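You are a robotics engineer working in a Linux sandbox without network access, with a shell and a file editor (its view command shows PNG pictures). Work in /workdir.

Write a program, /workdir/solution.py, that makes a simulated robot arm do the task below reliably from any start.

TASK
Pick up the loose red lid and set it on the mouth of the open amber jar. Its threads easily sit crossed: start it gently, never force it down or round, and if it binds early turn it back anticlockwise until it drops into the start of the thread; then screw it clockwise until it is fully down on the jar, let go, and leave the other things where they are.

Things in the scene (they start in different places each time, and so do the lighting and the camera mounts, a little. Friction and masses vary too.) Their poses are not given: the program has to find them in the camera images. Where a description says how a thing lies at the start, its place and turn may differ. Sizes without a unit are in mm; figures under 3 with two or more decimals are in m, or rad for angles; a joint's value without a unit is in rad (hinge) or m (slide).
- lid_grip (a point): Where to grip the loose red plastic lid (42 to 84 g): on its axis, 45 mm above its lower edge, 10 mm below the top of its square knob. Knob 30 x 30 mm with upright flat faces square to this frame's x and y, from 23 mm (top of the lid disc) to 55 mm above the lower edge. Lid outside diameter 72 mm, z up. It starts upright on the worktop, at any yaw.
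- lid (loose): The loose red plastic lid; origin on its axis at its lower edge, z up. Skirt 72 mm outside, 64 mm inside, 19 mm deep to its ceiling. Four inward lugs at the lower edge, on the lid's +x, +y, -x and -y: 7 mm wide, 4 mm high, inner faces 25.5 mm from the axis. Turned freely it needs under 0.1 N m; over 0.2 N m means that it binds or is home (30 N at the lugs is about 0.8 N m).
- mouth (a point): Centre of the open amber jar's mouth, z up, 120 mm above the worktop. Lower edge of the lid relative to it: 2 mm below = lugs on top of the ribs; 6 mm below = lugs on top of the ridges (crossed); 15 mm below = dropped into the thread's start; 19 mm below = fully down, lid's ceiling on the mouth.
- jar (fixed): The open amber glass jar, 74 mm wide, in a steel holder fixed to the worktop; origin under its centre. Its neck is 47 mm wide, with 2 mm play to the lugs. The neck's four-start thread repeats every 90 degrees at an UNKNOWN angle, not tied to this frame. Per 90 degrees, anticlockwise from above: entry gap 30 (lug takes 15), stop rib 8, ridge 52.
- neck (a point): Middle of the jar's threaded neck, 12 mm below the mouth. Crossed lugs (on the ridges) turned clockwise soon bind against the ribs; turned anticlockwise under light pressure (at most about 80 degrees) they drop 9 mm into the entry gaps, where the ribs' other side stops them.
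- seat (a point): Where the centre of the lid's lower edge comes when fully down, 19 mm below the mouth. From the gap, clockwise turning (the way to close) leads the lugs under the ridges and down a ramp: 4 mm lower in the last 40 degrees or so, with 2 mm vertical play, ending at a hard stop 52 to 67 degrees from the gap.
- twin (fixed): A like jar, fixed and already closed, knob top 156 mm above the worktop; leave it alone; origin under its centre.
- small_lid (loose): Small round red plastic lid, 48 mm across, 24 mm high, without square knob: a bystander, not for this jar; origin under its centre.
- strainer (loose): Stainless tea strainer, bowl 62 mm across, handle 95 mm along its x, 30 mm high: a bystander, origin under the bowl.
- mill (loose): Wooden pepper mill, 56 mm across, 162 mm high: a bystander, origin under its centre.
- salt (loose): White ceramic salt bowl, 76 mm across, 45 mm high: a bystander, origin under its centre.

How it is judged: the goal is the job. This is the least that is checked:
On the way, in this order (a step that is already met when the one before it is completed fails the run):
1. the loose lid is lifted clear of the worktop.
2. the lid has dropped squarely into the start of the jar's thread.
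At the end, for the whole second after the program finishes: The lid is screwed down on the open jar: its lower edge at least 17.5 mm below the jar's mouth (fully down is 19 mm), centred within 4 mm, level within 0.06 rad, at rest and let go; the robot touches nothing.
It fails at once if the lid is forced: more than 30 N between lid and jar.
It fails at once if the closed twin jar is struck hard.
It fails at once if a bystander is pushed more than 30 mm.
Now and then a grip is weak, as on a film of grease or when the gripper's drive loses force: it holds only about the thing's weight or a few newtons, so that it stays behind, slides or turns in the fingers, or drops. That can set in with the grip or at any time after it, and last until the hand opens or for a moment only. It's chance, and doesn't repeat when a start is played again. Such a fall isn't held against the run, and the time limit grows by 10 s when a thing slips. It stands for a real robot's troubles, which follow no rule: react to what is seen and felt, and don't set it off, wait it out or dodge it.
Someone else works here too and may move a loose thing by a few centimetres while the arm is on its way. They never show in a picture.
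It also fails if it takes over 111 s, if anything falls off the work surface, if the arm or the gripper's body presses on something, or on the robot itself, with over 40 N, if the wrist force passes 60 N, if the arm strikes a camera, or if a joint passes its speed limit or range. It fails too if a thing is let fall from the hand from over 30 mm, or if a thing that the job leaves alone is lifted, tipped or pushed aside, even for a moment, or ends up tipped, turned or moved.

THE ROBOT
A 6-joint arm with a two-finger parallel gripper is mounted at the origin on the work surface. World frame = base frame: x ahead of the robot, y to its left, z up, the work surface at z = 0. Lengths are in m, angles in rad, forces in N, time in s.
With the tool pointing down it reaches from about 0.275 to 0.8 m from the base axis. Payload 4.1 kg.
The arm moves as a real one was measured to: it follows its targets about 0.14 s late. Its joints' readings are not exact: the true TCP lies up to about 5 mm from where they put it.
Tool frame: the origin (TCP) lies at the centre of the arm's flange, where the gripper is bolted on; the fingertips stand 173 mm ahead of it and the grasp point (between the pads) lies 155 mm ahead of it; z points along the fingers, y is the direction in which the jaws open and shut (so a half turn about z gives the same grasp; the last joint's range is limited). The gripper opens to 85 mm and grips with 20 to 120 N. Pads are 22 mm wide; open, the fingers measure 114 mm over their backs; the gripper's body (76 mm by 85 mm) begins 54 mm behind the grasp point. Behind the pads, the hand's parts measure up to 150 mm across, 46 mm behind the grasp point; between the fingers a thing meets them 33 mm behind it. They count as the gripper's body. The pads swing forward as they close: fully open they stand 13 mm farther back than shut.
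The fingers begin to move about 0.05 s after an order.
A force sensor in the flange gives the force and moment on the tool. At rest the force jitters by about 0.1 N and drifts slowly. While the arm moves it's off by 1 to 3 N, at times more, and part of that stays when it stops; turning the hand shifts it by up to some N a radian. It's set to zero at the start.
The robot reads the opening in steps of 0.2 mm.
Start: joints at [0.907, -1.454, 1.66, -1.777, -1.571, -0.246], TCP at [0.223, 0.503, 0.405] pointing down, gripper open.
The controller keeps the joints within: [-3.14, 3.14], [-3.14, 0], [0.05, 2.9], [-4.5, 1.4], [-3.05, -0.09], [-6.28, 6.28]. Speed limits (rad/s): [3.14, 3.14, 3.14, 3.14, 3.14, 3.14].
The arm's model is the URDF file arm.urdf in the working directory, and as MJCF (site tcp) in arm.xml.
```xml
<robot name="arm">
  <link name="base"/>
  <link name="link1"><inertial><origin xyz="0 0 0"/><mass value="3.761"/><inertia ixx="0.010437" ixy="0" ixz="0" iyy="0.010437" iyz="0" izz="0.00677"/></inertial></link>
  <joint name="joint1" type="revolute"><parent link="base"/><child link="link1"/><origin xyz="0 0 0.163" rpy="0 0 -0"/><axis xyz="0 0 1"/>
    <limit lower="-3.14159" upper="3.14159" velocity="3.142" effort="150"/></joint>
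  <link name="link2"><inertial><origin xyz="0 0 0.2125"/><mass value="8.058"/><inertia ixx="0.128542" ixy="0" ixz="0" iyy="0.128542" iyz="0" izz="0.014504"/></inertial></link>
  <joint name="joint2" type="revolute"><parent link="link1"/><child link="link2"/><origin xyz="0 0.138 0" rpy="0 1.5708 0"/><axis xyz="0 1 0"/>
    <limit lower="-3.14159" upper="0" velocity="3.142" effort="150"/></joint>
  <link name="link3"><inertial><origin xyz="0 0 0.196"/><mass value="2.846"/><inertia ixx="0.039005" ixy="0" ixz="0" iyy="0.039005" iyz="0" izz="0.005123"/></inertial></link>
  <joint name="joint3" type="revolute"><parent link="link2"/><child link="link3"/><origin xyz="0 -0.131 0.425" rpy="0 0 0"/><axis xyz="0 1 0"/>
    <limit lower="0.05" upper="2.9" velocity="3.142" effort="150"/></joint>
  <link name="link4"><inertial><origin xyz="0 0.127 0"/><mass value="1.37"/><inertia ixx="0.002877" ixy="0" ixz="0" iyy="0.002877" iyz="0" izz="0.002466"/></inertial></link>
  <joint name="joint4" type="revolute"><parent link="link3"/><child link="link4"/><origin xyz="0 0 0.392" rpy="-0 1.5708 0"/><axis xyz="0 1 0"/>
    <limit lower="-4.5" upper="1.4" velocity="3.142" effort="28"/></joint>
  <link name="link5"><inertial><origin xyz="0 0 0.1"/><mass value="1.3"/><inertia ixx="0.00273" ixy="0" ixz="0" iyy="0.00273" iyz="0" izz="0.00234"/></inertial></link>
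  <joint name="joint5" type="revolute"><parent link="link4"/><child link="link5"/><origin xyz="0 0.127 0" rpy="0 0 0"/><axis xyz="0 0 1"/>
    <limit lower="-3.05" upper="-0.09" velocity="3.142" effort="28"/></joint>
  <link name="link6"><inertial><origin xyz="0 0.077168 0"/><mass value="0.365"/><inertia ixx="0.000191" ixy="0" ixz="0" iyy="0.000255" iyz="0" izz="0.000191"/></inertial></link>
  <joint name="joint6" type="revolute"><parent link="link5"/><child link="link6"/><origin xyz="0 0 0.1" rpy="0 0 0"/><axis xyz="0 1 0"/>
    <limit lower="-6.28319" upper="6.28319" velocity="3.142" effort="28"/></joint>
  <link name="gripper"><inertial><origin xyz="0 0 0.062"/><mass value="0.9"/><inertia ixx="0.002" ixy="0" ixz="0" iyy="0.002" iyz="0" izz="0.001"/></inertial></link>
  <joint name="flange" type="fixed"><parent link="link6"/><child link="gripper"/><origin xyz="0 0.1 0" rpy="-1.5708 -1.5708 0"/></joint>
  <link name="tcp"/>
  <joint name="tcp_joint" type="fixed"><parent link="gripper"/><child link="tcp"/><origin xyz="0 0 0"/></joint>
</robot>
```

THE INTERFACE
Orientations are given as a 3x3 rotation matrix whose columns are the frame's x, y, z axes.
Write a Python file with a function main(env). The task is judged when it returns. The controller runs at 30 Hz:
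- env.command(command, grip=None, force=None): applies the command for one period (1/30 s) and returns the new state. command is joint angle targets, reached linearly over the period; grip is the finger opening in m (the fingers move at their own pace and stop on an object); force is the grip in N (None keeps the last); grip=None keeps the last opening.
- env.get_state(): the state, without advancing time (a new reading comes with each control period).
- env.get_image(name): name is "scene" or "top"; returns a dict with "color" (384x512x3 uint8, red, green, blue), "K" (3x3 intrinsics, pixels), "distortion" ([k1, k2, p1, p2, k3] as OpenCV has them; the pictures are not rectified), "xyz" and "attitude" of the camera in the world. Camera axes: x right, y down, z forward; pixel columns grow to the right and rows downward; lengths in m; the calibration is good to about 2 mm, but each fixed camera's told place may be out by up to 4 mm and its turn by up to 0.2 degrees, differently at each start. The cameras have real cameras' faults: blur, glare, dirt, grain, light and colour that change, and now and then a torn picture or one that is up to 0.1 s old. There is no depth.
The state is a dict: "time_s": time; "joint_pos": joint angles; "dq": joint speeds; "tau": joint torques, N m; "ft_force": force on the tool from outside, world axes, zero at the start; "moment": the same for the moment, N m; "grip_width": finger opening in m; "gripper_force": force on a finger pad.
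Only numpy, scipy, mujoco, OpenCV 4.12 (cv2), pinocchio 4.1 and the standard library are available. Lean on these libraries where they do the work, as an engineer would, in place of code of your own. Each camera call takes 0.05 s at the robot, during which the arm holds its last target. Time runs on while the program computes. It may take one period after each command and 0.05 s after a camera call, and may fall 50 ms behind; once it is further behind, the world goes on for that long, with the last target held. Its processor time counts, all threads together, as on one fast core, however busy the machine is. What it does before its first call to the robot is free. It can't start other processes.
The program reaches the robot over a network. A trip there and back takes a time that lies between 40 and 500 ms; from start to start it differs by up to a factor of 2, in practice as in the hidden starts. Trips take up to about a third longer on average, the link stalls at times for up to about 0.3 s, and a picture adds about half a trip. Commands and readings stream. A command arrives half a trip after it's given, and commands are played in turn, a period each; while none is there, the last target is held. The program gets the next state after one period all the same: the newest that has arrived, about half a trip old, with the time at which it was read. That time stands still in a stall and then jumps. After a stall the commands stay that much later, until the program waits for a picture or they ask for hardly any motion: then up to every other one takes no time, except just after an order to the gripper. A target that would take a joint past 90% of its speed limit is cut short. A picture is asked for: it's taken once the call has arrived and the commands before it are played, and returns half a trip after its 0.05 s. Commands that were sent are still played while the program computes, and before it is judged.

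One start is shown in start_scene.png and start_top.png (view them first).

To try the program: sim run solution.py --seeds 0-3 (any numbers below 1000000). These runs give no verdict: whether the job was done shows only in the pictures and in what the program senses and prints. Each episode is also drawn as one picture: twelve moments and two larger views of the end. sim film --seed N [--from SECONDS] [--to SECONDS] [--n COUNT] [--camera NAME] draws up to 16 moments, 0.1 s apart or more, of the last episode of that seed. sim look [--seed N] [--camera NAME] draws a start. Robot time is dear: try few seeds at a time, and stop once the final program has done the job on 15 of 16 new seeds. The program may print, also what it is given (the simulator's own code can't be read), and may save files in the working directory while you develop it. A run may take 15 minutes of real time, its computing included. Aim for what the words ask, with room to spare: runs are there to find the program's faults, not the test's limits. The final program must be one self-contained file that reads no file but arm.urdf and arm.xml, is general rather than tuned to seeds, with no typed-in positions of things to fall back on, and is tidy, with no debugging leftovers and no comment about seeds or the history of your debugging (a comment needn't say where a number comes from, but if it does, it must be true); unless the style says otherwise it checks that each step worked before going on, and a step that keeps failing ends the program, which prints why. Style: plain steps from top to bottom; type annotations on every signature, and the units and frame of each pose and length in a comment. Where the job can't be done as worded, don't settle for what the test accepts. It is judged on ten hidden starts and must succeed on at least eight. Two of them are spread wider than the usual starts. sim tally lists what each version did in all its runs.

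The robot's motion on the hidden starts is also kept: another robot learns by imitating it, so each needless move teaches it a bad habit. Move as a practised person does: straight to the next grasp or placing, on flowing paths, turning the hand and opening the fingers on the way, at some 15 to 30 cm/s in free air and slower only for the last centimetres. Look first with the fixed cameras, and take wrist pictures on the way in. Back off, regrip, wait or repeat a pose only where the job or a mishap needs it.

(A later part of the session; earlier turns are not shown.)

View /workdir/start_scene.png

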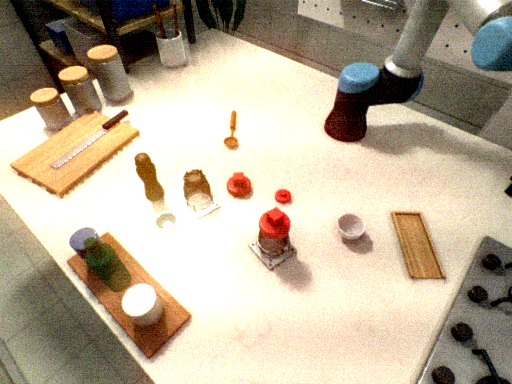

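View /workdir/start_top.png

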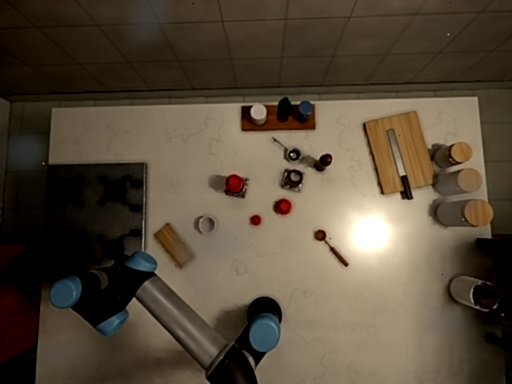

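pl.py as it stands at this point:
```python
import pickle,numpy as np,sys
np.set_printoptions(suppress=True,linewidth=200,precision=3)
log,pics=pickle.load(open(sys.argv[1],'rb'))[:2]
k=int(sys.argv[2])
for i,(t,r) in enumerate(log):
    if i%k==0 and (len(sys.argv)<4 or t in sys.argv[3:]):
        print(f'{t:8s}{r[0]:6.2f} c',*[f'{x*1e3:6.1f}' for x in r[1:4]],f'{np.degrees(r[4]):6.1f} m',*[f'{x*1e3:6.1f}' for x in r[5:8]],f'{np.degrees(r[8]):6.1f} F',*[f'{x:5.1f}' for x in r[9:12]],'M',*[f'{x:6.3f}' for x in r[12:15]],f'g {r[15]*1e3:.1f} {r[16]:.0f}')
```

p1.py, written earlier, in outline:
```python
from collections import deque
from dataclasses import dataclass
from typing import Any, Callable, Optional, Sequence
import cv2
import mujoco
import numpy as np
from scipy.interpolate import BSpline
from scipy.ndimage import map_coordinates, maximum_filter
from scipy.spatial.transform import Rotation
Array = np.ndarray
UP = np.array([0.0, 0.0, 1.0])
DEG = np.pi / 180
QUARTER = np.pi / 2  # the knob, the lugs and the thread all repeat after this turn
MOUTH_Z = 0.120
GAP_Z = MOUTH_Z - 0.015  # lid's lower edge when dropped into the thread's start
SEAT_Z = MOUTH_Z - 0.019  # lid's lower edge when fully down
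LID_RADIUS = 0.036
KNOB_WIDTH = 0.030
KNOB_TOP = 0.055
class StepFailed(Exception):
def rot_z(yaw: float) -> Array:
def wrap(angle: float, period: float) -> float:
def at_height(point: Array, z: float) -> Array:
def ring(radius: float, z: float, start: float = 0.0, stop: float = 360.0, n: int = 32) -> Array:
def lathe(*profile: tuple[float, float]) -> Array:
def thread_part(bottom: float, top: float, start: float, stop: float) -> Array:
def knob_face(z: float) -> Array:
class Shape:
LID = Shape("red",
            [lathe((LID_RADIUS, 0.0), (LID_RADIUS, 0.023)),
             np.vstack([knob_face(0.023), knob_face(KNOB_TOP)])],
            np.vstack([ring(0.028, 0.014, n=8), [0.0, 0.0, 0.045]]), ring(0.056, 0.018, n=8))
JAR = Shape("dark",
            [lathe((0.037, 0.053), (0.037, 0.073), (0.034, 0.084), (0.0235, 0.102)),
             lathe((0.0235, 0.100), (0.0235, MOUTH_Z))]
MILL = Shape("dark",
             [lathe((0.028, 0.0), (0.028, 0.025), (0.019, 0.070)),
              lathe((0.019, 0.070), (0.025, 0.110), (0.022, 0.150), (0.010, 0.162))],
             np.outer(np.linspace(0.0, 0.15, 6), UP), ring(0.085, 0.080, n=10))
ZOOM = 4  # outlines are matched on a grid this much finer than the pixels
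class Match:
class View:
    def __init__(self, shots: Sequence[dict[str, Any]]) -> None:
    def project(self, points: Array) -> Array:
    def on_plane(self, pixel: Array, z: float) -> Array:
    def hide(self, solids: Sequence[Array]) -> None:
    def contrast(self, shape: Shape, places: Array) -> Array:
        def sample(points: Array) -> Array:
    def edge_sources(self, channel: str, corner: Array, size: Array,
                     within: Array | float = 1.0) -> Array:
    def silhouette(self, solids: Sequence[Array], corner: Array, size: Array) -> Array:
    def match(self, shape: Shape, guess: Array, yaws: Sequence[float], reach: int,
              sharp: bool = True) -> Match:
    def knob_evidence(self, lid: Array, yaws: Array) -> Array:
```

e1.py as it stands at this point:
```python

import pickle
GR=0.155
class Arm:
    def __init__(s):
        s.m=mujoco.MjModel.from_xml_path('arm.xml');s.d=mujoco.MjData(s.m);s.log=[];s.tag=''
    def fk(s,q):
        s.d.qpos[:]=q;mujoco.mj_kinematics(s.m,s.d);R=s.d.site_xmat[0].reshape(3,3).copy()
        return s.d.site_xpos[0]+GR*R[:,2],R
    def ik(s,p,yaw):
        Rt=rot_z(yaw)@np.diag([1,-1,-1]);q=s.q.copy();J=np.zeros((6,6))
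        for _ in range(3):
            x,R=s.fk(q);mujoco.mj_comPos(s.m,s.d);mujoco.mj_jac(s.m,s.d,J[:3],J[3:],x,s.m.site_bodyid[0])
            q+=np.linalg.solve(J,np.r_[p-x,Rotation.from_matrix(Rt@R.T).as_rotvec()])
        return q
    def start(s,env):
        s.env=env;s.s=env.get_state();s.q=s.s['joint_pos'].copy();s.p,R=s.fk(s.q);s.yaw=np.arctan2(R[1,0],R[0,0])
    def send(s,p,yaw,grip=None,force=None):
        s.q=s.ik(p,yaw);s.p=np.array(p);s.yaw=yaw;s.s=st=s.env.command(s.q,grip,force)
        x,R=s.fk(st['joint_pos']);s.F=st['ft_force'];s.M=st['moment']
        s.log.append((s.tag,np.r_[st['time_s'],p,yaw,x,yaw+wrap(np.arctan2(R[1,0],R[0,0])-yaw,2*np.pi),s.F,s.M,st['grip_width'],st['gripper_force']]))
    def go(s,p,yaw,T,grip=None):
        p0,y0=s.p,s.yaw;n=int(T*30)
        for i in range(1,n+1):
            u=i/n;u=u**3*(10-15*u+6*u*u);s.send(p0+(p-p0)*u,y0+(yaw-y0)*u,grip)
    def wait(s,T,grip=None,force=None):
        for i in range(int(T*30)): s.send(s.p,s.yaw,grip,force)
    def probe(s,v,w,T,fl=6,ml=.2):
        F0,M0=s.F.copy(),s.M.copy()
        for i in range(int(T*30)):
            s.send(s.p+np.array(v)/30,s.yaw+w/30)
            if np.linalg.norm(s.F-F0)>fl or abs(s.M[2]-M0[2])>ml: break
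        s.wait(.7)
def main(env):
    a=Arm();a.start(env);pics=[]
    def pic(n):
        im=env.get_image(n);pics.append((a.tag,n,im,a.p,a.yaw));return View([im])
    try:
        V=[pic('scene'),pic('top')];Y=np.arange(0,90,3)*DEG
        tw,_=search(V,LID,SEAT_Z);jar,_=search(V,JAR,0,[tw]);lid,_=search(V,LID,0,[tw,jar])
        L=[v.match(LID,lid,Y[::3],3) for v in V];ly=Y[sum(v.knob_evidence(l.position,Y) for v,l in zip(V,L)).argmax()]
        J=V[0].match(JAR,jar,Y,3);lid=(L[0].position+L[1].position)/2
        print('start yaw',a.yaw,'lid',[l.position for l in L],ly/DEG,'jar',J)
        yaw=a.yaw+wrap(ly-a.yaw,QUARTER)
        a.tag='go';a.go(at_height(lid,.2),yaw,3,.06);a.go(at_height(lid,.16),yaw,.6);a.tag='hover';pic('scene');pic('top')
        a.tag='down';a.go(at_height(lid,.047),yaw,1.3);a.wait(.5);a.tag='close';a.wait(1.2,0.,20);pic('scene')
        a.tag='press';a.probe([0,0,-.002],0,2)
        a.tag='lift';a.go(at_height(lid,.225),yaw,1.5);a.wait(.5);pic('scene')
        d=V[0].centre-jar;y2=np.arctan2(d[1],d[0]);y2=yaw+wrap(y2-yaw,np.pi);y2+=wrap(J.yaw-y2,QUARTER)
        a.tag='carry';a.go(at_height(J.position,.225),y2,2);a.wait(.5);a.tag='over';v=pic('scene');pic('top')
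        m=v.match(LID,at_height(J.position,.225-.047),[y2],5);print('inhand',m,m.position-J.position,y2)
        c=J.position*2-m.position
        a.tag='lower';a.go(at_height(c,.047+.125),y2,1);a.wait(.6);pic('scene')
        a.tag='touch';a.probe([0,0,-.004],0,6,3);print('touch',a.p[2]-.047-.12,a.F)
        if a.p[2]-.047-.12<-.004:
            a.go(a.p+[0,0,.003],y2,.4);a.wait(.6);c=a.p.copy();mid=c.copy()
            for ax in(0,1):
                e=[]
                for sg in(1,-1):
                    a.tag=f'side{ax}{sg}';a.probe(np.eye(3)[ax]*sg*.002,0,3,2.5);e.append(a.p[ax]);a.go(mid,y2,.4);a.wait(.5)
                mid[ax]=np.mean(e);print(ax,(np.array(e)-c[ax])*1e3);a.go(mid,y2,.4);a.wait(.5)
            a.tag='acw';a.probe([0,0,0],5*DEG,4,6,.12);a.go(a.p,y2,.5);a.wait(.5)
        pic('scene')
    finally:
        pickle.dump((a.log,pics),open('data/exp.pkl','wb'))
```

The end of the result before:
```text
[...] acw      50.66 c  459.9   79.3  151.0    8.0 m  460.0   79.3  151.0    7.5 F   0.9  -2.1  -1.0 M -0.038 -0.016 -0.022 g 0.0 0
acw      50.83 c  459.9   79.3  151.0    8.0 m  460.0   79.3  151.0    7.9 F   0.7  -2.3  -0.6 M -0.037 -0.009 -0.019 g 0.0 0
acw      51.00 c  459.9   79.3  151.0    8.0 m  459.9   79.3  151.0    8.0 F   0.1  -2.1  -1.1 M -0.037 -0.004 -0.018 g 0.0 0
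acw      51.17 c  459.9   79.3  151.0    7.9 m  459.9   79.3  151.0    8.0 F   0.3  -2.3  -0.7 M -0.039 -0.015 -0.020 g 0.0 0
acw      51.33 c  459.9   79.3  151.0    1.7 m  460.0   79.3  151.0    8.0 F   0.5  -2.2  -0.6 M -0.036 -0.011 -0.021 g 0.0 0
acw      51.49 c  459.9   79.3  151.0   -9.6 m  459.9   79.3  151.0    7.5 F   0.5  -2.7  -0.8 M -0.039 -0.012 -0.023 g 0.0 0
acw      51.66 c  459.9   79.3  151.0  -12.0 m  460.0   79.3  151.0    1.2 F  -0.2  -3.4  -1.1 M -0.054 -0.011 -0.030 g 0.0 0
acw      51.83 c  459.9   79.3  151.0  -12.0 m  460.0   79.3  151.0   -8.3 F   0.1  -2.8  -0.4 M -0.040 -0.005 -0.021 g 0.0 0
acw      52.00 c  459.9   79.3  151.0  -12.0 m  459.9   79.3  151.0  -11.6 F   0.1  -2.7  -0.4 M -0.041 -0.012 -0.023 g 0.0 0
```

```bash
cd /workdir; python3 - <<'E'
s=open('e1.py').read()
s=s.replace("a.tag='hover';pic('scene');pic('top')","a.tag='hover';v=pic('scene');pic('top');m=v.match(LID,L[0].position,Y[::3],20);ly=Y[v.knob_evidence(m.position,Y).argmax()];lid=lid+m.position-L[0].position;yaw+=wrap(ly-yaw,QUARTER);print(m,ly/DEG);a.go(at_height(lid,.13),yaw,.7)")
s=s.replace("a.tag='acw';a.probe([0,0,0],5*DEG,4,6,.12);a.go(a.p,y2,.5);a.wait(.5)","a.tag='acw';a.probe([0,0,0],5*DEG,3,6,.12);a.go(a.p,y2,.5);a.wait(.5);a.tag='loose';a.wait(1,.034);a.tag='cw';a.probe([0,0,0],-20*DEG,2.3,8,.15);a.probe([0,0,0],-8*DEG,5,8,.2)")
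open('e1.py','w').write(s)
E
cat p1.py e1.py > exp.py; sim run exp.py --seeds 3; python3 pl.py data/exp.pkl 3 close press | cut -c1-130;  python3 pl.py data/exp.pkl 3 touch | tail -22
cat > sp.py <<'E'
from p1 import *
import pickle,sys
log,pics=pickle.load(open(sys.argv[1],'rb'))[:2];O=[]
for t,n,im,p,y in pics[2:]:
    u,v=View([im]).project(p).astype(int);h=60
    c=cv2.copyMakeBorder(im['color'],h,h,h,h,0)[v:v+2*h,u:u+2*h,::-1]
    c=cv2.resize(c,(400,400),interpolation=cv2.INTER_CUBIC);cv2.putText(c,t,(5,20),0,.7,(255,0,0),2);O.append(c)
while len(O)%4:O.append(O[0]*0)
cv2.imwrite('z.png',np.vstack([np.hstack(O[i:i+4]) for i in range(0,len(O),4)]))
E
python3 sp.py data/exp.pkl
```

View /workdir/z.png

```text
seed 3: ran (51.14 s, 0.08 s of it while the program computed)
  peaks (forces smoothed over 0.04 s; joint_speed as a share of its limit): {'wrist_N': 21.04, 'joint_speed': 0.8}; upsets: ['lid was moved 25 mm at 2.8 s']
  printed:
    start yaw 1.1530116730805926 lid [array([ 4.32325125e-01, -1.48932231e-01, -1.56125113e-17]), array([ 4.30466053e-01, -1.53002973e-01,  9.54097912e-17])] 21.0 jar Match(position=array([4.75084386e-01, 7.65943719e-02, 2.77555756e-17]), yaw=np.float64(1.361356816555577), score=np.float32(7.8048625))
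    Match(position=array([ 4.19269010e-01, -1.27440762e-01, -1.26634814e-16]), yaw=np.float64(0.47123889803846897), score=np.float32(13.87526)) 27.0
    inhand Match(position=array([0.47470343, 0.07334738, 0.178     ]), yaw=np.float64(-0.20943951023931962), score=np.float32(9.141019)) [-0.00038096 -0.00324699  0.178     ] -0.20943951023931962
    touch -0.010466666666668192 [-1.60475771 -3.58321444  0.36113476]
    0 [ 1.2 -5. ]
    1 [ 2.         -4.33333333]
seed 3 drawn, picture: /workdir/pics/film_16_3.png
1 run
close     7.51 c  418.3 -129.5   47.0  117.0 m  418.3 -129.5   47.0  117.0 F  -2.0  -0.1  -0.7 M -0.013  0.019  0.012 g 60.0 0
close     7.62 c  418.3 -129.5   47.0  117.0 m  418.3 -129.5   47.0  117.0 F  -1.8  -0.0  -0.2 M -0.017  0.008  0.019 g 60.0 0
close     7.71 c  418.3 -129.5   47.0  117.0 m  418.3 -129.5   47.0  117.0 F  -1.9   0.1  -0.1 M -0.018  0.015  0.010 g 60.0 0
close     7.81 c  418.3 -129.5   47.0  117.0 m  418.3 -129.5   47.0  117.0 F  -2.1  -0.0  -0.3 M -0.013  0.012  0.015 g 49.3 0
close     7.91 c  418.3 -129.5   47.0  117.0 m  418.3 -129.5   47.0  117.0 F  -2.0  -0.3  -0.4 M -0.040  0.045  0.015 g 34.4 0
close     8.01 c  418.3 -129.5   47.0  117.0 m  418.5 -129.5   47.1  117.0 F  -1.8  -0.2   1.4 M -0.013 -0.056  0.005 g 29.6 20
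close     8.12 c  418.3 -129.5   47.0  117.0 m  418.5 -129.6   47.1  117.0 F  -1.7  -0.4   1.3 M -0.003 -0.057  0.013 g 29.6 20
close     8.21 c  418.3 -129.5   47.0  117.0 m  418.5 -129.6   47.1  117.0 F  -1.9  -0.2   1.2 M -0.006 -0.058  0.011 g 29.6 20
close     8.31 c  418.3 -129.5   47.0  117.0 m  418.5 -129.5   47.1  117.0 F  -2.0   0.0   1.4 M -0.008 -0.057  0.013 g 29.6 20
close     8.42 c  418.3 -129.5   47.0  117.0 m  418.4 -129.5   47.1  117.0 F  -1.8  -0.0   1.2 M  0.000 -0.056  0.010 g 29.6 20
close     8.51 c  418.3 -129.5   47.0  117.0 m  418.5 -129.5   47.1  117.0 F  -1.8  -0.4   1.3 M -0.004 -0.062  0.005 g 29.6 20
close     8.61 c  418.3 -129.5   47.0  117.0 m  418.5 -129.6   47.1  117.0 F  -1.6  -0.2   1.1 M -0.010 -0.051  0.010 g 29.6 20
press     9.07 c  418.3 -129.5   46.9  117.0 m  418.5 -129.6   47.1  117.0 F  -1.7   0.3   1.3 M -0.001 -0.063  0.011 g 29.6 20
press     9.18 c  418.3 -129.5   46.7  117.0 m  418.5 -129.5   47.1  117.0 F  -1.8   0.2   1.4 M -0.009 -0.054  0.010 g 29.6 20
press     9.27 c  418.3 -129.5   46.5  117.0 m  418.4 -129.5   47.1  117.0 F  -1.9   0.1   1.4 M -0.007 -0.060  0.011 g 29.6 20
press     9.38 c  418.3 -129.5   46.3  117.0 m  418.5 -129.6   47.1  117.0 F  -2.6   0.5   3.5 M  0.103  0.137  0.033 g 29.6 21
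press     9.47 c  418.3 -129.5   46.1  117.0 m  418.5 -129.6   47.0  117.0 F  -3.0   0.3   6.2 M  0.191  0.170  0.023 g 29.6 21
press     9.57 c  418.3 -129.5   46.0  117.0 m  418.7 -129.7   47.0  117.0 F  -3.4   0.8  10.0 M  0.344  0.318  0.020 g 29.6 21
press     9.68 c  418.3 -129.5   46.0  117.0 m  418.8 -129.7   47.0  117.0 F  -4.2   1.4  13.8 M  0.526  0.584  0.014 g 29.6 22
press     9.76 c  418.3 -129.5   46.0  117.0 m  418.9 -129.8   46.9  117.0 F  -4.7   2.2  17.4 M  0.645  0.773  0.015 g 29.6 22
press     9.87 c  418.3 -129.5   46.0  117.0 m  419.0 -129.8   46.9  117.0 F  -5.6   2.7  19.5 M  0.740  0.923  0.016 g 29.6 23
press     9.97 c  418.3 -129.5   46.0  117.0 m  419.0 -129.9   46.9  117.0 F  -5.4   2.4  19.9 M  0.782  1.009  0.018 g 29.6 23
press    10.07 c  418.3 -129.5   46.0  117.0 m  419.0 -129.9   46.9  117.0 F  -5.5   2.9  20.3 M  0.791  1.026  0.014 g 29.6 23
press    10.17 c  418.3 -129.5   46.0  117.0 m  419.0 -129.9   46.9  117.0 F  -5.4   2.7  20.3 M  0.790  1.032  0.017 g 29.6 23
touch    21.18 c  475.5   79.8  158.3  -12.0 m  475.3   79.8  159.5  -12.0 F  -1.4  -3.1  -0.4 M -0.212  0.511 -0.016 g 29.6 20
touch    21.28 c  475.5   79.8  157.9  -12.0 m  475.3   79.8  159.1  -12.0 F  -2.0  -3.5   0.1 M -0.225  0.546 -0.018 g 29.6 20
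touch    21.38 c  475.5   79.8  157.5  -12.0 m  475.3   79.8  158.7  -12.0 F  -1.5  -3.6   0.0 M -0.233  0.576 -0.023 g 29.6 20
touch    21.49 c  475.5   79.8  157.1  -12.0 m  475.3   79.8  158.3  -12.0 F  -1.4  -3.4   0.3 M -0.238  0.602 -0.015 g 29.6 20
touch    21.58 c  475.5   79.8  156.7  -12.0 m  475.3   79.8  157.9  -12.0 F  -1.6  -3.6   0.3 M -0.247  0.634 -0.019 g 29.6 20
touch    21.69 c  475.5   79.8  156.5  -12.0 m  475.3   79.8  157.5  -12.0 F  -1.7  -3.3   0.2 M -0.257  0.652 -0.015 g 29.6 20
touch    21.78 c  475.5   79.8  156.5  -12.0 m  475.3   79.8  157.1  -12.0 F  -1.8  -3.5   0.2 M -0.263  0.654 -0.019 g 29.6 20
touch    21.89 c  475.5   79.8  156.5  -12.0 m  475.3   79.8  156.7  -12.0 F  -1.4  -3.5   0.2 M -0.250  0.653 -0.013 g 29.6 20
touch    21.98 c  475.5   79.8  156.5  -12.0 m  475.2   79.8  156.5  -12.0 F  -1.8  -3.7   0.3 M -0.255  0.652 -0.012 g 29.6 20
touch    22.08 c  475.5   79.8  156.5  -12.0 m  475.3   79.8  156.4  -12.0 F  -1.9  -3.7   0.1 M -0.256  0.662 -0.014 g 29.6 20
touch    22.18 c  475.5   79.8  156.5  -12.0 m  475.3   79.8  156.4  -12.0 F  -1.7  -3.4   0.4 M -0.262  0.664 -0.020 g 29.6 20
touch    22.28 c  475.5   79.8  156.5  -12.0 m  475.2   79.8  156.4  -12.0 F  -1.8  -3.1   0.4 M -0.256  0.663 -0.015 g 29.6 20
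touch    22.38 c  475.5   79.8  156.6  -12.0 m  475.3   79.8  156.4  -12.0 F  -2.0  -3.3   0.2 M -0.253  0.662 -0.008 g 29.6 20
touch    22.48 c  475.5   79.8  157.6  -12.0 m  475.3   79.8  156.4  -12.0 F  -1.9  -3.5   0.4 M -0.253  0.667 -0.016 g 29.6 20
touch    22.59 c  475.5   79.8  158.9  -12.0 m  475.3   79.8  156.4  -12.0 F  -1.7  -3.4   0.5 M -0.252  0.667 -0.011 g 29.6 20
touch    22.68 c  475.5   79.8  159.5  -12.0 m  475.2   79.8  156.5  -12.0 F  -2.0  -3.8  -0.7 M -0.247  0.592 -0.014 g 29.6 20
touch    22.79 c  475.5   79.8  159.5  -12.0 m  475.2   79.8  157.2  -12.0 F  -1.4  -2.9  -0.9 M -0.229  0.599 -0.009 g 29.6 20
touch    22.88 c  475.5   79.8  159.5  -12.0 m  475.2   79.8  158.1  -12.0 F  -1.4  -3.2  -1.5 M -0.233  0.600 -0.011 g 29.6 20
touch    22.99 c  475.5   79.8  159.5  -12.0 m  475.2   79.8  159.0  -12.0 F  -1.2  -3.3  -1.2 M -0.227  0.573 -0.012 g 29.6 20
touch    23.08 c  475.5   79.8  159.5  -12.0 m  475.3   79.8  159.3  -12.0 F  -0.8  -3.3  -1.3 M -0.212  0.513 -0.013 g 29.6 20
touch    23.18 c  475.5   79.8  159.5  -12.0 m  475.3   79.8  159.3  -12.0 F  -1.1  -3.3  -1.5 M -0.203  0.469 -0.013 g 29.6 20
touch    23.28 c  475.5   79.8  159.5  -12.0 m  475.3   79.8  159.4  -12.0 F  -0.6  -3.1  -1.4 M -0.197  0.464 -0.009 g 29.6 20
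```

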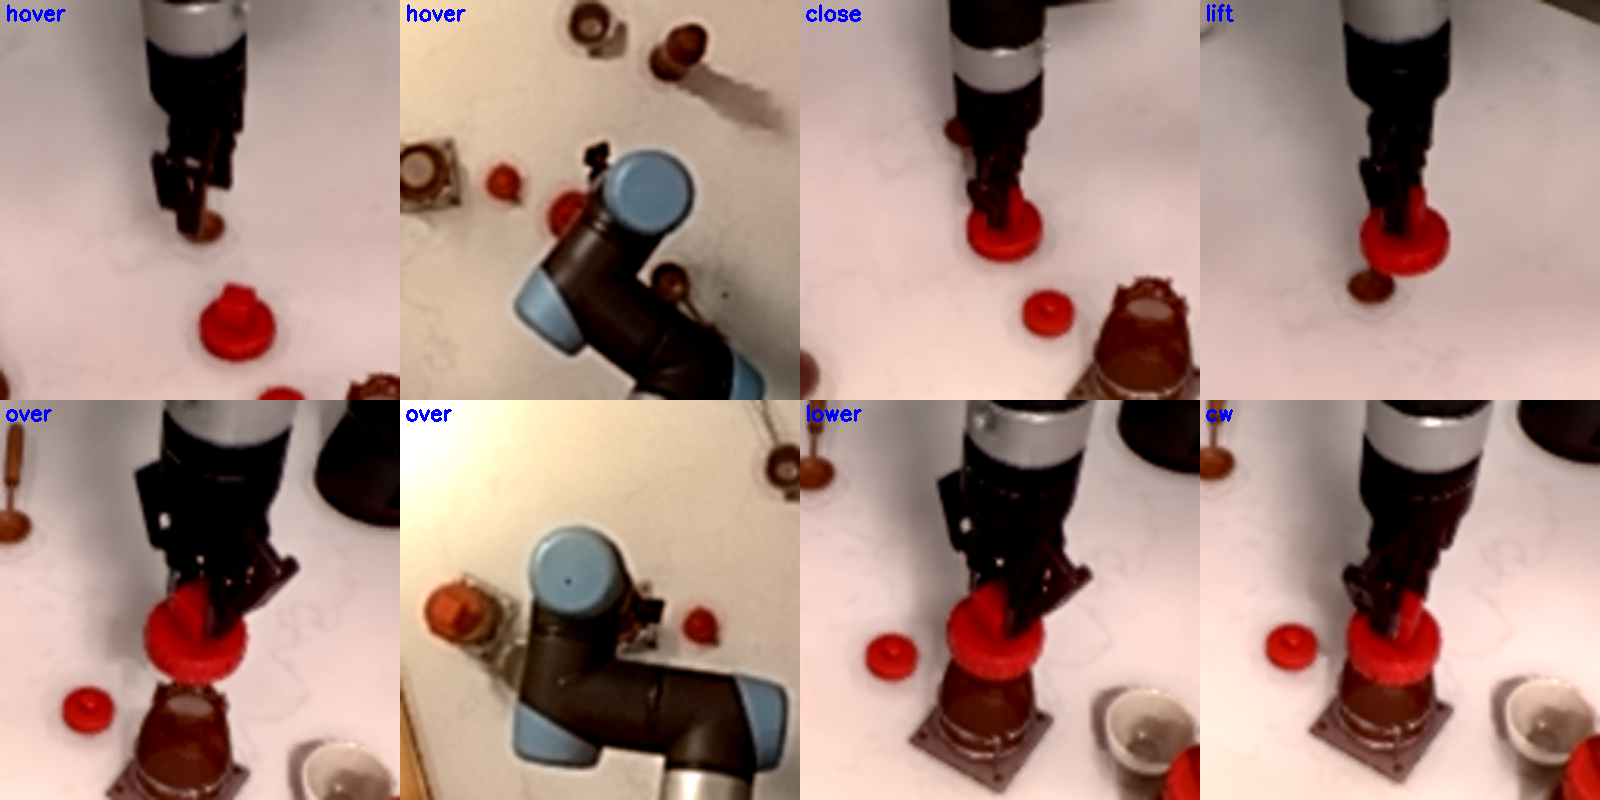

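```bash
cd /workdir; cp data/exp.pkl data/exp3.pkl; python3 pl.py data/exp.pkl 6 touch | head -18;  python3 pl.py data/exp.pkl 7 side01 side0-1 side11 side1-1 | cut -c1-125; python3 pl.py data/exp.pkl 6 acw loose cw
```

```text
touch    17.78 c  475.5   79.8  171.9  -12.0 m  475.4   79.8  172.0  -12.0 F   0.7  -2.4  -0.2 M -0.034 -0.018 -0.012 g 29.6 20
touch    17.98 c  475.5   79.8  171.1  -12.0 m  475.5   79.8  172.0  -12.0 F   0.6  -2.5  -0.3 M -0.041 -0.023 -0.016 g 29.6 20
touch    18.19 c  475.5   79.8  170.3  -12.0 m  475.5   79.8  171.6  -12.0 F   1.3  -3.1  -0.3 M -0.051 -0.021 -0.018 g 29.6 20
touch    18.39 c  475.5   79.8  169.5  -12.0 m  475.4   79.8  170.8  -12.0 F   1.0  -3.4  -0.0 M -0.048 -0.025 -0.015 g 29.6 20
touch    18.59 c  475.5   79.8  168.7  -12.0 m  475.4   79.9  170.0  -12.0 F   1.0  -3.0  -0.3 M -0.046 -0.021 -0.013 g 29.6 20
touch    18.79 c  475.5   79.8  167.9  -12.0 m  475.5   79.8  169.2  -12.0 F   0.8  -2.3  -0.8 M -0.041 -0.018 -0.015 g 29.6 20
touch    18.98 c  475.5   79.8  167.1  -12.0 m  475.4   79.8  168.4  -12.0 F   0.5  -2.5  -0.4 M -0.049 -0.014 -0.018 g 29.6 20
touch    19.19 c  475.5   79.8  166.3  -12.0 m  475.4   79.8  167.6  -12.0 F   0.1  -2.8  -0.7 M -0.043 -0.009 -0.018 g 29.6 20
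touch    19.39 c  475.5   79.8  165.5  -12.0 m  475.4   79.8  166.8  -12.0 F   0.3  -3.2  -0.4 M -0.049 -0.014 -0.018 g 29.6 20
touch    19.58 c  475.5   79.8  164.7  -12.0 m  475.4   79.8  166.0  -12.0 F   0.4  -3.0  -0.6 M -0.046 -0.014 -0.017 g 29.6 20
touch    19.79 c  475.5   79.8  163.9  -12.0 m  475.4   79.9  165.1  -12.0 F   0.7  -3.3  -0.1 M -0.044 -0.016 -0.018 g 29.6 20
touch    19.99 c  475.5   79.8  163.1  -12.0 m  475.5   79.8  164.4  -12.0 F   0.5  -2.2   0.2 M -0.055  0.038 -0.015 g 29.6 20
touch    20.18 c  475.5   79.8  162.3  -12.0 m  475.4   79.8  163.6  -12.0 F  -0.4  -3.3  -0.3 M -0.102  0.174 -0.016 g 29.6 20
touch    20.39 c  475.5   79.8  161.5  -12.0 m  475.4   79.8  162.7  -12.0 F  -1.1  -3.3  -0.5 M -0.122  0.245 -0.013 g 29.6 20
touch    20.59 c  475.5   79.8  160.7  -12.0 m  475.3   79.8  161.9  -12.0 F  -0.5  -2.9  -0.6 M -0.140  0.289 -0.022 g 29.6 20
touch    20.79 c  475.5   79.8  159.9  -12.0 m  475.4   79.8  161.1  -12.0 F  -1.0  -3.4  -0.7 M -0.146  0.329 -0.014 g 29.6 20
touch    20.98 c  475.5   79.8  159.1  -12.0 m  475.4   79.8  160.4  -12.0 F  -0.9  -3.0   0.5 M -0.168  0.410 -0.018 g 29.6 20
touch    21.18 c  475.5   79.8  158.3  -12.0 m  475.3   79.8  159.5  -12.0 F  -1.4  -3.1  -0.4 M -0.212  0.511 -0.016 g 29.6 20
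side01   23.48 c  475.8   79.8  159.5  -12.0 m  475.3   79.8  159.4  -12.0 F  -0.7  -3.0  -1.3 M -0.198  0.467 -0.011 g 29.6 
side01   23.73 c  476.3   79.8  159.5  -12.0 m  475.4   79.8  159.3  -12.0 F  -1.6  -3.0  -1.1 M -0.217  0.733 -0.018 g 29.6 
side01   23.95 c  476.7   79.8  159.5  -12.0 m  475.6   79.8  159.3  -12.0 F  -4.4  -3.0   0.1 M -0.264  1.421 -0.031 g 29.6 
side01   24.18 c  476.7   79.8  159.5  -12.0 m  475.9   79.8  159.1  -12.0 F  -7.0  -3.5   0.1 M -0.377  2.197 -0.032 g 29.6 
side01   24.43 c  476.7   79.8  159.5  -12.0 m  476.0   79.8  159.1  -12.0 F  -7.6  -3.6   0.3 M -0.410  2.290 -0.019 g 29.6 
side01   24.65 c  476.7   79.8  159.5  -12.0 m  476.0   79.8  159.1  -12.0 F  -7.1  -3.4   0.2 M -0.413  2.301 -0.024 g 29.6 
side01   24.89 c  475.7   79.8  159.5  -12.0 m  476.0   79.8  159.1  -12.0 F  -7.5  -3.6  -0.1 M -0.414  2.302 -0.027 g 29.6 
side01   25.12 c  475.5   79.8  159.5  -12.0 m  475.7   79.7  159.2  -12.0 F  -4.4  -3.2  -0.8 M -0.417  1.376 -0.012 g 29.6 
side01   25.35 c  475.5   79.8  159.5  -12.0 m  475.3   79.8  159.4  -12.0 F  -1.2  -3.1  -1.2 M -0.267  0.468 -0.003 g 29.6 
side0-1  25.58 c  475.3   79.8  159.5  -12.0 m  475.3   79.8  159.4  -12.0 F  -1.1  -2.9  -1.3 M -0.246  0.423 -0.006 g 29.6 
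side0-1  25.82 c  474.9   79.8  159.5  -12.0 m  475.3   79.8  159.4  -12.0 F  -0.9  -3.0  -1.4 M -0.220  0.379 -0.008 g 29.6 
side0-1  26.05 c  474.4   79.8  159.5  -12.0 m  475.0   79.8  159.5  -12.0 F   0.3  -2.6  -1.1 M -0.060  0.038 -0.012 g 29.6 
side0-1  26.28 c  473.9   79.8  159.5  -12.0 m  474.6   79.8  159.5  -12.0 F   0.5  -2.2  -1.3 M -0.034 -0.007 -0.013 g 29.6 
side0-1  26.51 c  473.5   79.8  159.5  -12.0 m  474.1   79.8  159.5  -12.0 F   0.7  -2.2  -1.1 M -0.036 -0.014 -0.012 g 29.6 
side0-1  26.76 c  473.0   79.8  159.5  -12.0 m  473.6   79.9  159.5  -12.0 F   0.7  -2.4  -1.4 M -0.035 -0.015 -0.017 g 29.6 
side0-1  26.99 c  472.5   79.8  159.5  -12.0 m  473.2   79.8  159.5  -12.0 F   1.2  -2.6  -1.0 M -0.033 -0.014 -0.016 g 29.6 
side0-1  27.23 c  472.1   79.8  159.5  -12.0 m  472.7   79.8  159.5  -12.0 F   1.0  -2.7  -0.9 M -0.043 -0.021 -0.017 g 29.6 
side0-1  27.45 c  471.6   79.8  159.5  -12.0 m  472.3   79.9  159.5  -12.0 F   0.3  -2.7  -1.5 M -0.038 -0.000 -0.024 g 29.6 
side0-1  27.68 c  471.1   79.8  159.5  -12.0 m  471.8   79.8  159.5  -12.0 F   0.5  -3.3  -1.5 M -0.047 -0.010 -0.018 g 29.6 
side0-1  27.92 c  470.7   79.8  159.5  -12.0 m  471.3   79.8  159.5  -12.0 F   0.7  -3.3  -1.4 M -0.048 -0.035 -0.023 g 29.6 
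side0-1  28.15 c  470.5   79.8  159.5  -12.0 m  471.0   79.8  159.6  -12.0 F   3.2  -3.6  -1.9 M -0.164 -0.800 -0.013 g 29.6 
side0-1  28.38 c  470.5   79.8  159.5  -12.0 m  470.9   79.7  159.7  -12.0 F   5.3  -4.1  -2.3 M -0.257 -1.378 -0.002 g 29.6 
side0-1  28.62 c  470.5   79.8  159.5  -12.0 m  470.9   79.7  159.7  -12.0 F   5.3  -3.9  -2.2 M -0.264 -1.424 -0.002 g 29.6 
side0-1  28.85 c  471.5   79.8  159.5  -12.0 m  470.9   79.7  159.8  -12.0 F   5.5  -4.2  -1.9 M -0.262 -1.431  0.003 g 29.6 
side0-1  29.08 c  475.4   79.8  159.5  -12.0 m  471.0   79.8  159.7  -12.0 F   3.2  -4.0  -0.6 M -0.268 -0.765 -0.011 g 29.6 
side0-1  29.32 c  475.5   79.8  159.5  -12.0 m  474.1   79.8  159.5  -12.0 F  -0.4  -2.6  -0.5 M -0.036 -0.014 -0.026 g 29.6 
side0-1  29.56 c  475.5   79.8  159.5  -12.0 m  475.3   79.8  159.4  -12.0 F  -0.8  -2.9  -0.8 M -0.110  0.403 -0.021 g 29.6 
side0-1  29.79 c  474.8   79.8  159.5  -12.0 m  475.3   79.8  159.4  -12.0 F  -1.2  -2.8  -0.8 M -0.109  0.463 -0.025 g 29.6 
side0-1  30.02 c  473.6   79.8  159.5  -12.0 m  475.2   79.8  159.4  -12.0 F  -0.3  -3.0  -0.2 M -0.108  0.224 -0.014 g 29.6 
side0-1  30.25 c  473.6   79.8  159.5  -12.0 m  473.9   79.8  159.5  -12.0 F   0.2  -2.7  -0.8 M -0.046 -0.012 -0.015 g 29.6 
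side0-1  30.49 c  473.6   79.8  159.5  -12.0 m  473.6   79.8  159.5  -12.0 F   0.6  -3.0  -0.8 M -0.041 -0.017 -0.023 g 29.6 
side11   30.72 c  473.6   80.2  159.5  -12.0 m  473.5   79.8  159.5  -12.0 F   0.3  -2.7  -1.1 M -0.049 -0.006 -0.022 g 29.6 
side11   30.94 c  473.6   80.7  159.5  -12.0 m  473.5   80.0  159.5  -12.0 F   0.5  -3.0  -0.8 M -0.048 -0.017 -0.019 g 29.6 
side11   31.18 c  473.6   81.2  159.5  -12.0 m  473.5   80.5  159.5  -12.0 F   0.8  -2.8  -1.1 M -0.044 -0.019 -0.020 g 29.6 
side11   31.42 c  473.6   81.6  159.5  -12.0 m  473.5   80.8  159.5  -12.0 F   0.4  -4.6  -1.2 M -0.513  0.004 -0.005 g 29.6 
side11   31.65 c  473.6   81.8  159.5  -12.0 m  473.5   81.0  159.5  -12.0 F   0.0  -7.2  -1.4 M -1.350  0.075 -0.003 g 29.6 
side11   31.88 c  473.6   81.8  159.5  -12.0 m  473.5   81.2  159.5  -12.0 F   0.1  -9.4  -1.7 M -1.980  0.087  0.018 g 29.6 
side11   32.12 c  473.6   81.8  159.5  -12.0 m  473.5   81.2  159.5  -12.0 F   0.2  -9.8  -1.8 M -2.030  0.077  0.015 g 29.6 
side11   32.36 c  473.6   81.4  159.5  -12.0 m  473.5   81.2  159.5  -12.0 F  -0.0  -9.7  -2.1 M -2.024  0.084  0.015 g 29.6 
side11   32.58 c  473.6   79.9  159.5  -12.0 m  473.6   81.1  159.5  -12.0 F   0.4  -9.3  -2.2 M -1.899  0.068  0.014 g 29.6 
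side11   32.82 c  473.6   79.8  159.5  -12.0 m  473.5   80.4  159.5  -12.0 F   0.6  -2.7  -0.8 M -0.050 -0.013 -0.018 g 29.6 
side11   33.05 c  473.6   79.8  159.5  -12.0 m  473.5   79.9  159.5  -12.0 F   0.7  -2.8  -0.6 M -0.040 -0.016 -0.023 g 29.6 
side1-1  33.29 c  473.6   79.5  159.5  -12.0 m  473.5   79.9  159.5  -12.0 F   0.7  -2.5  -0.8 M -0.045 -0.016 -0.016 g 29.6 
side1-1  33.52 c  473.6   79.0  159.5  -12.0 m  473.5   79.7  159.5  -12.0 F   0.8  -2.6  -0.6 M -0.044 -0.017 -0.012 g 29.6 
side1-1  33.74 c  473.6   78.6  159.5  -12.0 m  473.5   79.3  159.5  -12.0 F   0.6  -2.1  -0.8 M -0.032 -0.009 -0.014 g 29.6 
side1-1  33.98 c  473.6   78.1  159.5  -12.0 m  473.5   78.8  159.5  -12.0 F   0.2  -2.2  -1.0 M -0.036 -0.017 -0.018 g 29.6 
side1-1  34.22 c  473.6   77.6  159.5  -12.0 m  473.5   78.4  159.5  -12.0 F   0.6  -2.2  -1.1 M -0.035 -0.009 -0.014 g 29.6 
side1-1  34.45 c  473.6   77.2  159.5  -12.0 m  473.5   77.9  159.5  -12.0 F   0.8  -2.0  -0.8 M -0.032 -0.016 -0.007 g 29.6 
side1-1  34.67 c  473.6   76.7  159.5  -12.0 m  473.5   77.4  159.5  -12.0 F   0.5  -2.3  -1.2 M -0.033 -0.012 -0.018 g 29.6 
side1-1  34.92 c  473.6   76.2  159.5  -12.0 m  473.5   76.9  159.5  -12.0 F   1.1  -2.2  -1.0 M -0.028 -0.011 -0.011 g 29.6 
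side1-1  35.15 c  473.6   75.8  159.5  -12.0 m  473.5   76.5  159.5  -12.0 F   0.6  -1.7  -1.1 M  0.101  0.000 -0.013 g 29.6 
side1-1  35.38 c  473.6   75.5  159.5  -12.0 m  473.5   76.3  159.5  -12.0 F   0.8   0.9  -1.4 M  0.942 -0.118 -0.022 g 29.6 
side1-1  35.62 c  473.6   75.5  159.5  -12.0 m  473.5   76.1  159.4  -12.0 F   1.1   3.6  -1.9 M  1.676 -0.227 -0.030 g 29.6 
side1-1  35.85 c  473.6   75.5  159.5  -12.0 m  473.5   76.1  159.4  -12.0 F   1.1   3.9  -1.7 M  1.752 -0.248 -0.028 g 29.6 
side1-1  36.08 c  473.6   76.0  159.5  -12.0 m  473.5   76.1  159.4  -12.0 F   1.5   3.4  -1.8 M  1.751 -0.243 -0.032 g 29.6 
side1-1  36.33 c  473.6   79.7  159.5  -12.0 m  473.5   76.2  159.4  -12.0 F   1.1   3.4  -1.7 M  1.621 -0.222 -0.023 g 29.6 
side1-1  36.55 c  473.6   79.8  159.5  -12.0 m  473.6   78.1  159.5  -12.0 F   0.6  -2.8  -1.3 M -0.029 -0.011 -0.013 g 29.6 
side1-1  36.78 c  473.6   79.8  159.5  -12.0 m  473.6   79.7  159.5  -12.0 F   0.4  -3.2  -0.9 M -0.039 -0.013 -0.023 g 29.6 
side1-1  37.02 c  473.6   79.6  159.5  -12.0 m  473.5   79.8  159.5  -12.0 F   0.4  -2.9  -0.9 M -0.047 -0.009 -0.023 g 29.6 
side1-1  37.25 c  473.6   78.7  159.5  -12.0 m  473.5   79.8  159.5  -12.0 F   0.5  -3.0  -0.9 M -0.043 -0.013 -0.024 g 29.6 
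side1-1  37.48 c  473.6   78.7  159.5  -12.0 m  473.6   79.0  159.5  -12.0 F   0.9  -2.9  -0.8 M -0.045 -0.016 -0.020 g 29.6 
side1-1  37.72 c  473.6   78.7  159.5  -12.0 m  473.5   78.7  159.5  -12.0 F   0.8  -3.0  -0.8 M -0.046 -0.011 -0.016 g 29.6 
acw      37.99 c  473.6   78.7  159.5  -11.0 m  473.5   78.7  159.5  -12.0 F   1.0  -3.0  -0.5 M -0.041 -0.021 -0.015 g 29.6 21
acw      38.18 c  473.6   78.7  159.5  -10.0 m  473.5   78.7  159.5  -11.7 F   0.6  -3.0  -1.0 M -0.048 -0.014 -0.022 g 29.6 21
acw      38.38 c  473.6   78.7  159.5   -9.0 m  473.5   78.7  159.5  -10.7 F   0.6  -2.9  -1.5 M -0.042 -0.011 -0.024 g 29.6 21
acw      38.58 c  473.6   78.7  159.5   -8.0 m  473.5   78.7  159.5   -9.8 F   0.6  -2.9  -0.8 M -0.043 -0.012 -0.021 g 29.6 21
acw      38.78 c  473.6   78.7  159.5   -7.0 m  473.5   78.7  159.5   -8.8 F   0.3  -2.3  -1.0 M -0.040 -0.011 -0.017 g 29.6 21
acw      38.98 c  473.6   78.7  159.5   -6.0 m  473.5   78.7  159.5   -7.8 F   0.2  -2.3  -0.5 M -0.035 -0.018 -0.016 g 29.6 21
acw      39.18 c  473.6   78.7  159.5   -5.0 m  473.5   78.7  159.5   -6.8 F   1.0  -3.0  -0.2 M -0.047 -0.023 -0.017 g 29.6 21
acw      39.38 c  473.6   78.7  159.5   -4.0 m  473.5   78.7  159.5   -5.8 F  -0.1  -1.8  -0.7 M -0.049  0.237 -0.038 g 29.6 21
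acw      39.59 c  473.6   78.7  159.5   -3.2 m  473.3   78.6  159.4   -4.7 F  -2.0  -2.9   0.3 M -0.229  0.757 -0.241 g 29.6 21
acw      39.77 c  473.6   78.7  159.5   -3.2 m  473.3   78.6  159.4   -3.8 F  -3.0  -3.2   1.0 M -0.153  0.959 -0.847 g 29.6 22
acw      39.99 c  473.6   78.7  159.5   -3.2 m  473.3   78.6  159.4   -3.3 F  -3.5  -3.5   0.5 M -0.224  0.968 -1.045 g 29.6 25
acw      40.19 c  473.6   78.7  159.5   -3.2 m  473.3   78.6  159.4   -3.2 F  -3.9  -3.4   0.7 M -0.213  0.980 -1.064 g 29.6 25
acw      40.39 c  473.6   78.7  159.5   -4.2 m  473.3   78.5  159.4   -3.2 F  -3.3  -3.4   0.4 M -0.217  0.980 -1.065 g 29.6 25
acw      40.58 c  473.6   78.7  159.5  -10.1 m  473.3   78.6  159.4   -3.3 F  -3.7  -3.7   0.1 M -0.217  0.967 -1.023 g 29.6 25
acw      40.78 c  473.6   78.7  159.5  -12.0 m  473.5   78.7  159.4   -5.9 F  -0.0  -2.2  -0.4 M -0.038 -0.017 -0.025 g 29.6 21
acw      40.99 c  473.6   78.7  159.5  -12.0 m  473.5   78.7  159.5  -10.9 F   0.8  -3.3  -0.6 M -0.049 -0.015 -0.024 g 29.6 21
acw      41.18 c  473.6   78.7  159.5  -12.0 m  473.5   78.7  159.5  -11.9 F   0.3  -2.5  -0.8 M -0.041 -0.005 -0.024 g 29.6 21
loose    41.38 c  473.6   78.7  159.5  -12.0 m  473.5   78.7  159.5  -12.0 F   0.4  -2.6  -1.1 M -0.042 -0.014 -0.019 g 29.6 21
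loose    41.58 c  473.6   78.7  159.5  -12.0 m  473.6   78.7  159.5  -12.0 F   0.6  -3.0  -0.6 M -0.043 -0.013 -0.015 g 33.9 0
loose    41.78 c  473.6   78.7  159.5  -12.0 m  473.6   78.7  159.5  -12.0 F   0.5  -2.6  -0.6 M -0.044 -0.008 -0.021 g 34.1 0
loose    41.98 c  473.6   78.7  159.5  -12.0 m  473.6   78.7  159.5  -12.0 F   0.4  -2.9  -0.7 M -0.039 -0.005 -0.015 g 34.1 0
loose    42.18 c  473.6   78.7  159.5  -12.0 m  473.6   78.7  159.5  -12.0 F   0.3  -2.6  -0.4 M -0.045 -0.013 -0.014 g 34.1 0
cw       42.38 c  473.6   78.7  159.5  -14.7 m  473.6   78.7  159.6  -12.0 F   0.4  -3.1  -0.9 M -0.041 -0.007 -0.020 g 34.1 0
cw       42.59 c  473.6   78.7  159.5  -18.7 m  473.6   78.7  159.5  -12.5 F   0.2  -2.1  -0.3 M -0.035 -0.013 -0.016 g 34.1 0
cw       42.78 c  473.6   78.7  159.5  -22.7 m  473.6   78.7  159.5  -15.7 F   0.4  -3.0  -0.7 M -0.063 -0.018 -0.016 g 34.1 0
cw       42.98 c  473.6   78.7  159.5  -26.7 m  473.6   78.7  159.5  -19.7 F   0.1  -3.5  -0.6 M -0.074 -0.023 -0.018 g 34.1 0
cw       43.18 c  473.6   78.7  159.5  -30.7 m  473.6   78.7  159.5  -23.7 F   0.6  -2.4   1.0 M -0.065 -0.018 -0.016 g 34.1 0
cw       43.38 c  473.6   78.7  159.5  -34.7 m  473.6   78.7  159.5  -27.7 F  -0.9  -3.6  -0.8 M -0.049 -0.029 -0.020 g 34.1 0
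cw       43.58 c  473.6   78.7  159.5  -38.7 m  473.6   78.7  159.6  -31.7 F   0.4  -3.6   0.0 M -0.075 -0.033 -0.019 g 34.1 0
cw       43.78 c  473.6   78.7  159.5  -42.7 m  473.6   78.7  159.5  -35.7 F  -0.6  -3.8  -0.9 M -0.072 -0.055 -0.019 g 34.1 0
cw       43.99 c  473.6   78.7  159.5  -46.7 m  473.6   78.7  159.6  -39.8 F  -1.1  -3.9  -0.4 M -0.060 -0.058 -0.015 g 34.1 0
cw       44.19 c  473.6   78.7  159.5  -50.7 m  473.6   78.7  159.5  -43.8 F  -0.5  -3.1  -0.9 M -0.052 -0.021 -0.013 g 34.1 0
cw       44.38 c  473.6   78.7  159.5  -54.7 m  473.6   78.7  159.5  -47.7 F  -0.3  -3.7  -0.3 M -0.048 -0.005 -0.022 g 34.1 0
cw       44.58 c  473.6   78.7  159.5  -58.0 m  473.6   78.7  159.5  -51.7 F  -1.3  -3.3  -0.8 M -0.064 -0.004 -0.022 g 34.1 0
cw       44.78 c  473.6   78.7  159.5  -58.0 m  473.6   78.7  159.5  -55.7 F   0.2  -3.4  -0.3 M -0.049 -0.012 -0.015 g 34.1 0
cw       44.98 c  473.6   78.7  159.5  -58.0 m  473.6   78.7  159.5  -57.8 F  -1.6  -3.9  -0.7 M -0.048  0.011 -0.022 g 34.1 0
cw       45.19 c  473.6   78.7  159.5  -58.0 m  473.6   78.7  159.5  -58.0 F  -1.2  -3.8  -0.7 M -0.052  0.014 -0.027 g 34.1 0
cw       45.38 c  473.6   78.7  159.5  -59.1 m  473.6   78.7  159.5  -58.0 F  -1.5  -4.0  -0.7 M -0.045  0.012 -0.021 g 34.1 0
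cw       45.58 c  473.6   78.7  159.5  -60.7 m  473.6   78.7  159.5  -58.2 F  -1.7  -4.1  -0.9 M -0.050  0.012 -0.017 g 34.1 0
cw       45.78 c  473.6   78.7  159.5  -62.3 m  473.6   78.7  159.5  -59.5 F  -0.9  -3.7  -0.9 M -0.049  0.007 -0.017 g 34.1 0
cw       45.98 c  473.6   78.7  159.5  -63.9 m  473.6   78.7  159.5  -61.1 F  -0.6  -3.6  -0.8 M -0.050  0.008 -0.018 g 34.1 0
cw       46.18 c  473.6   78.7  159.5  -65.5 m  473.6   78.7  159.5  -62.7 F  -1.3  -3.4  -0.9 M -0.050  0.008 -0.017 g 34.1 0
cw       46.38 c  473.6   78.7  159.5  -67.1 m  473.6   78.7  159.5  -64.3 F  -1.0  -2.9  -0.6 M -0.052 -0.001 -0.018 g 34.1 0
cw       46.59 c  473.6   78.7  159.5  -68.7 m  473.6   78.7  159.5  -65.9 F  -1.0  -3.7  -1.1 M -0.047  0.003 -0.016 g 34.1 0
cw       46.77 c  473.6   78.7  159.5  -70.3 m  473.6   78.7  159.5  -67.4 F  -1.5  -3.5   0.1 M -0.057  0.008 -0.018 g 34.1 0
cw       46.98 c  473.6   78.7  159.5  -71.9 m  473.6   78.7  159.5  -69.0 F  -1.5  -3.8  -0.6 M -0.048  0.005 -0.010 g 34.1 0
cw       47.18 c  473.6   78.7  159.5  -73.5 m  473.6   78.7  159.5  -70.7 F  -0.8  -4.2  -0.4 M -0.053  0.007 -0.015 g 34.1 0
cw       47.39 c  473.6   78.7  159.5  -75.1 m  473.6   78.7  159.5  -72.3 F  -1.8  -3.6  -0.8 M -0.049  0.010 -0.014 g 34.1 0
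cw       47.59 c  473.6   78.7  159.5  -76.7 m  473.6   78.7  159.5  -73.9 F  -1.5  -4.3  -0.6 M -0.053  0.009 -0.009 g 34.1 0
cw       47.78 c  473.6   78.7  159.5  -78.3 m  473.6   78.7  159.6  -75.5 F  -1.5  -4.2  -0.5 M -0.050  0.014 -0.014 g 34.1 0
cw       47.99 c  473.6   78.7  159.5  -79.9 m  473.5   78.7  159.5  -77.1 F  -1.5  -3.5  -1.3 M -0.049  0.008 -0.010 g 34.1 0
cw       48.19 c  473.6   78.7  159.5  -81.5 m  473.6   78.7  159.5  -78.7 F  -1.5  -3.6  -0.7 M -0.051  0.015 -0.010 g 34.1 0
cw       48.38 c  473.6   78.7  159.5  -83.1 m  473.6   78.7  159.5  -80.3 F  -1.5  -2.8  -0.1 M -0.065  0.007 -0.000 g 34.1 0
cw       48.58 c  473.6   78.7  159.5  -84.7 m  473.6   78.6  159.6  -81.9 F  -1.8  -3.2  -0.2 M -0.139 -0.061  0.095 g 34.1 2
cw       48.79 c  473.6   78.7  159.5  -85.5 m  473.6   78.7  159.5  -83.5 F  -1.8  -3.6  -0.1 M -0.135 -0.026  0.455 g 34.1 8
cw       48.98 c  473.6   78.7  159.5  -85.5 m  473.6   78.8  159.6  -85.0 F  -2.3  -3.2   2.0 M  0.198  0.320  0.650 g 34.1 15
cw       49.19 c  473.6   78.7  159.5  -85.5 m  473.5   78.8  159.6  -85.4 F  -1.9  -2.9   1.5 M  0.166  0.299  0.801 g 34.1 17
cw       49.38 c  473.6   78.7  159.5  -85.5 m  473.6   78.8  159.6  -85.4 F  -2.0  -3.4   1.9 M  0.157  0.304  0.818 g 34.1 17
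```

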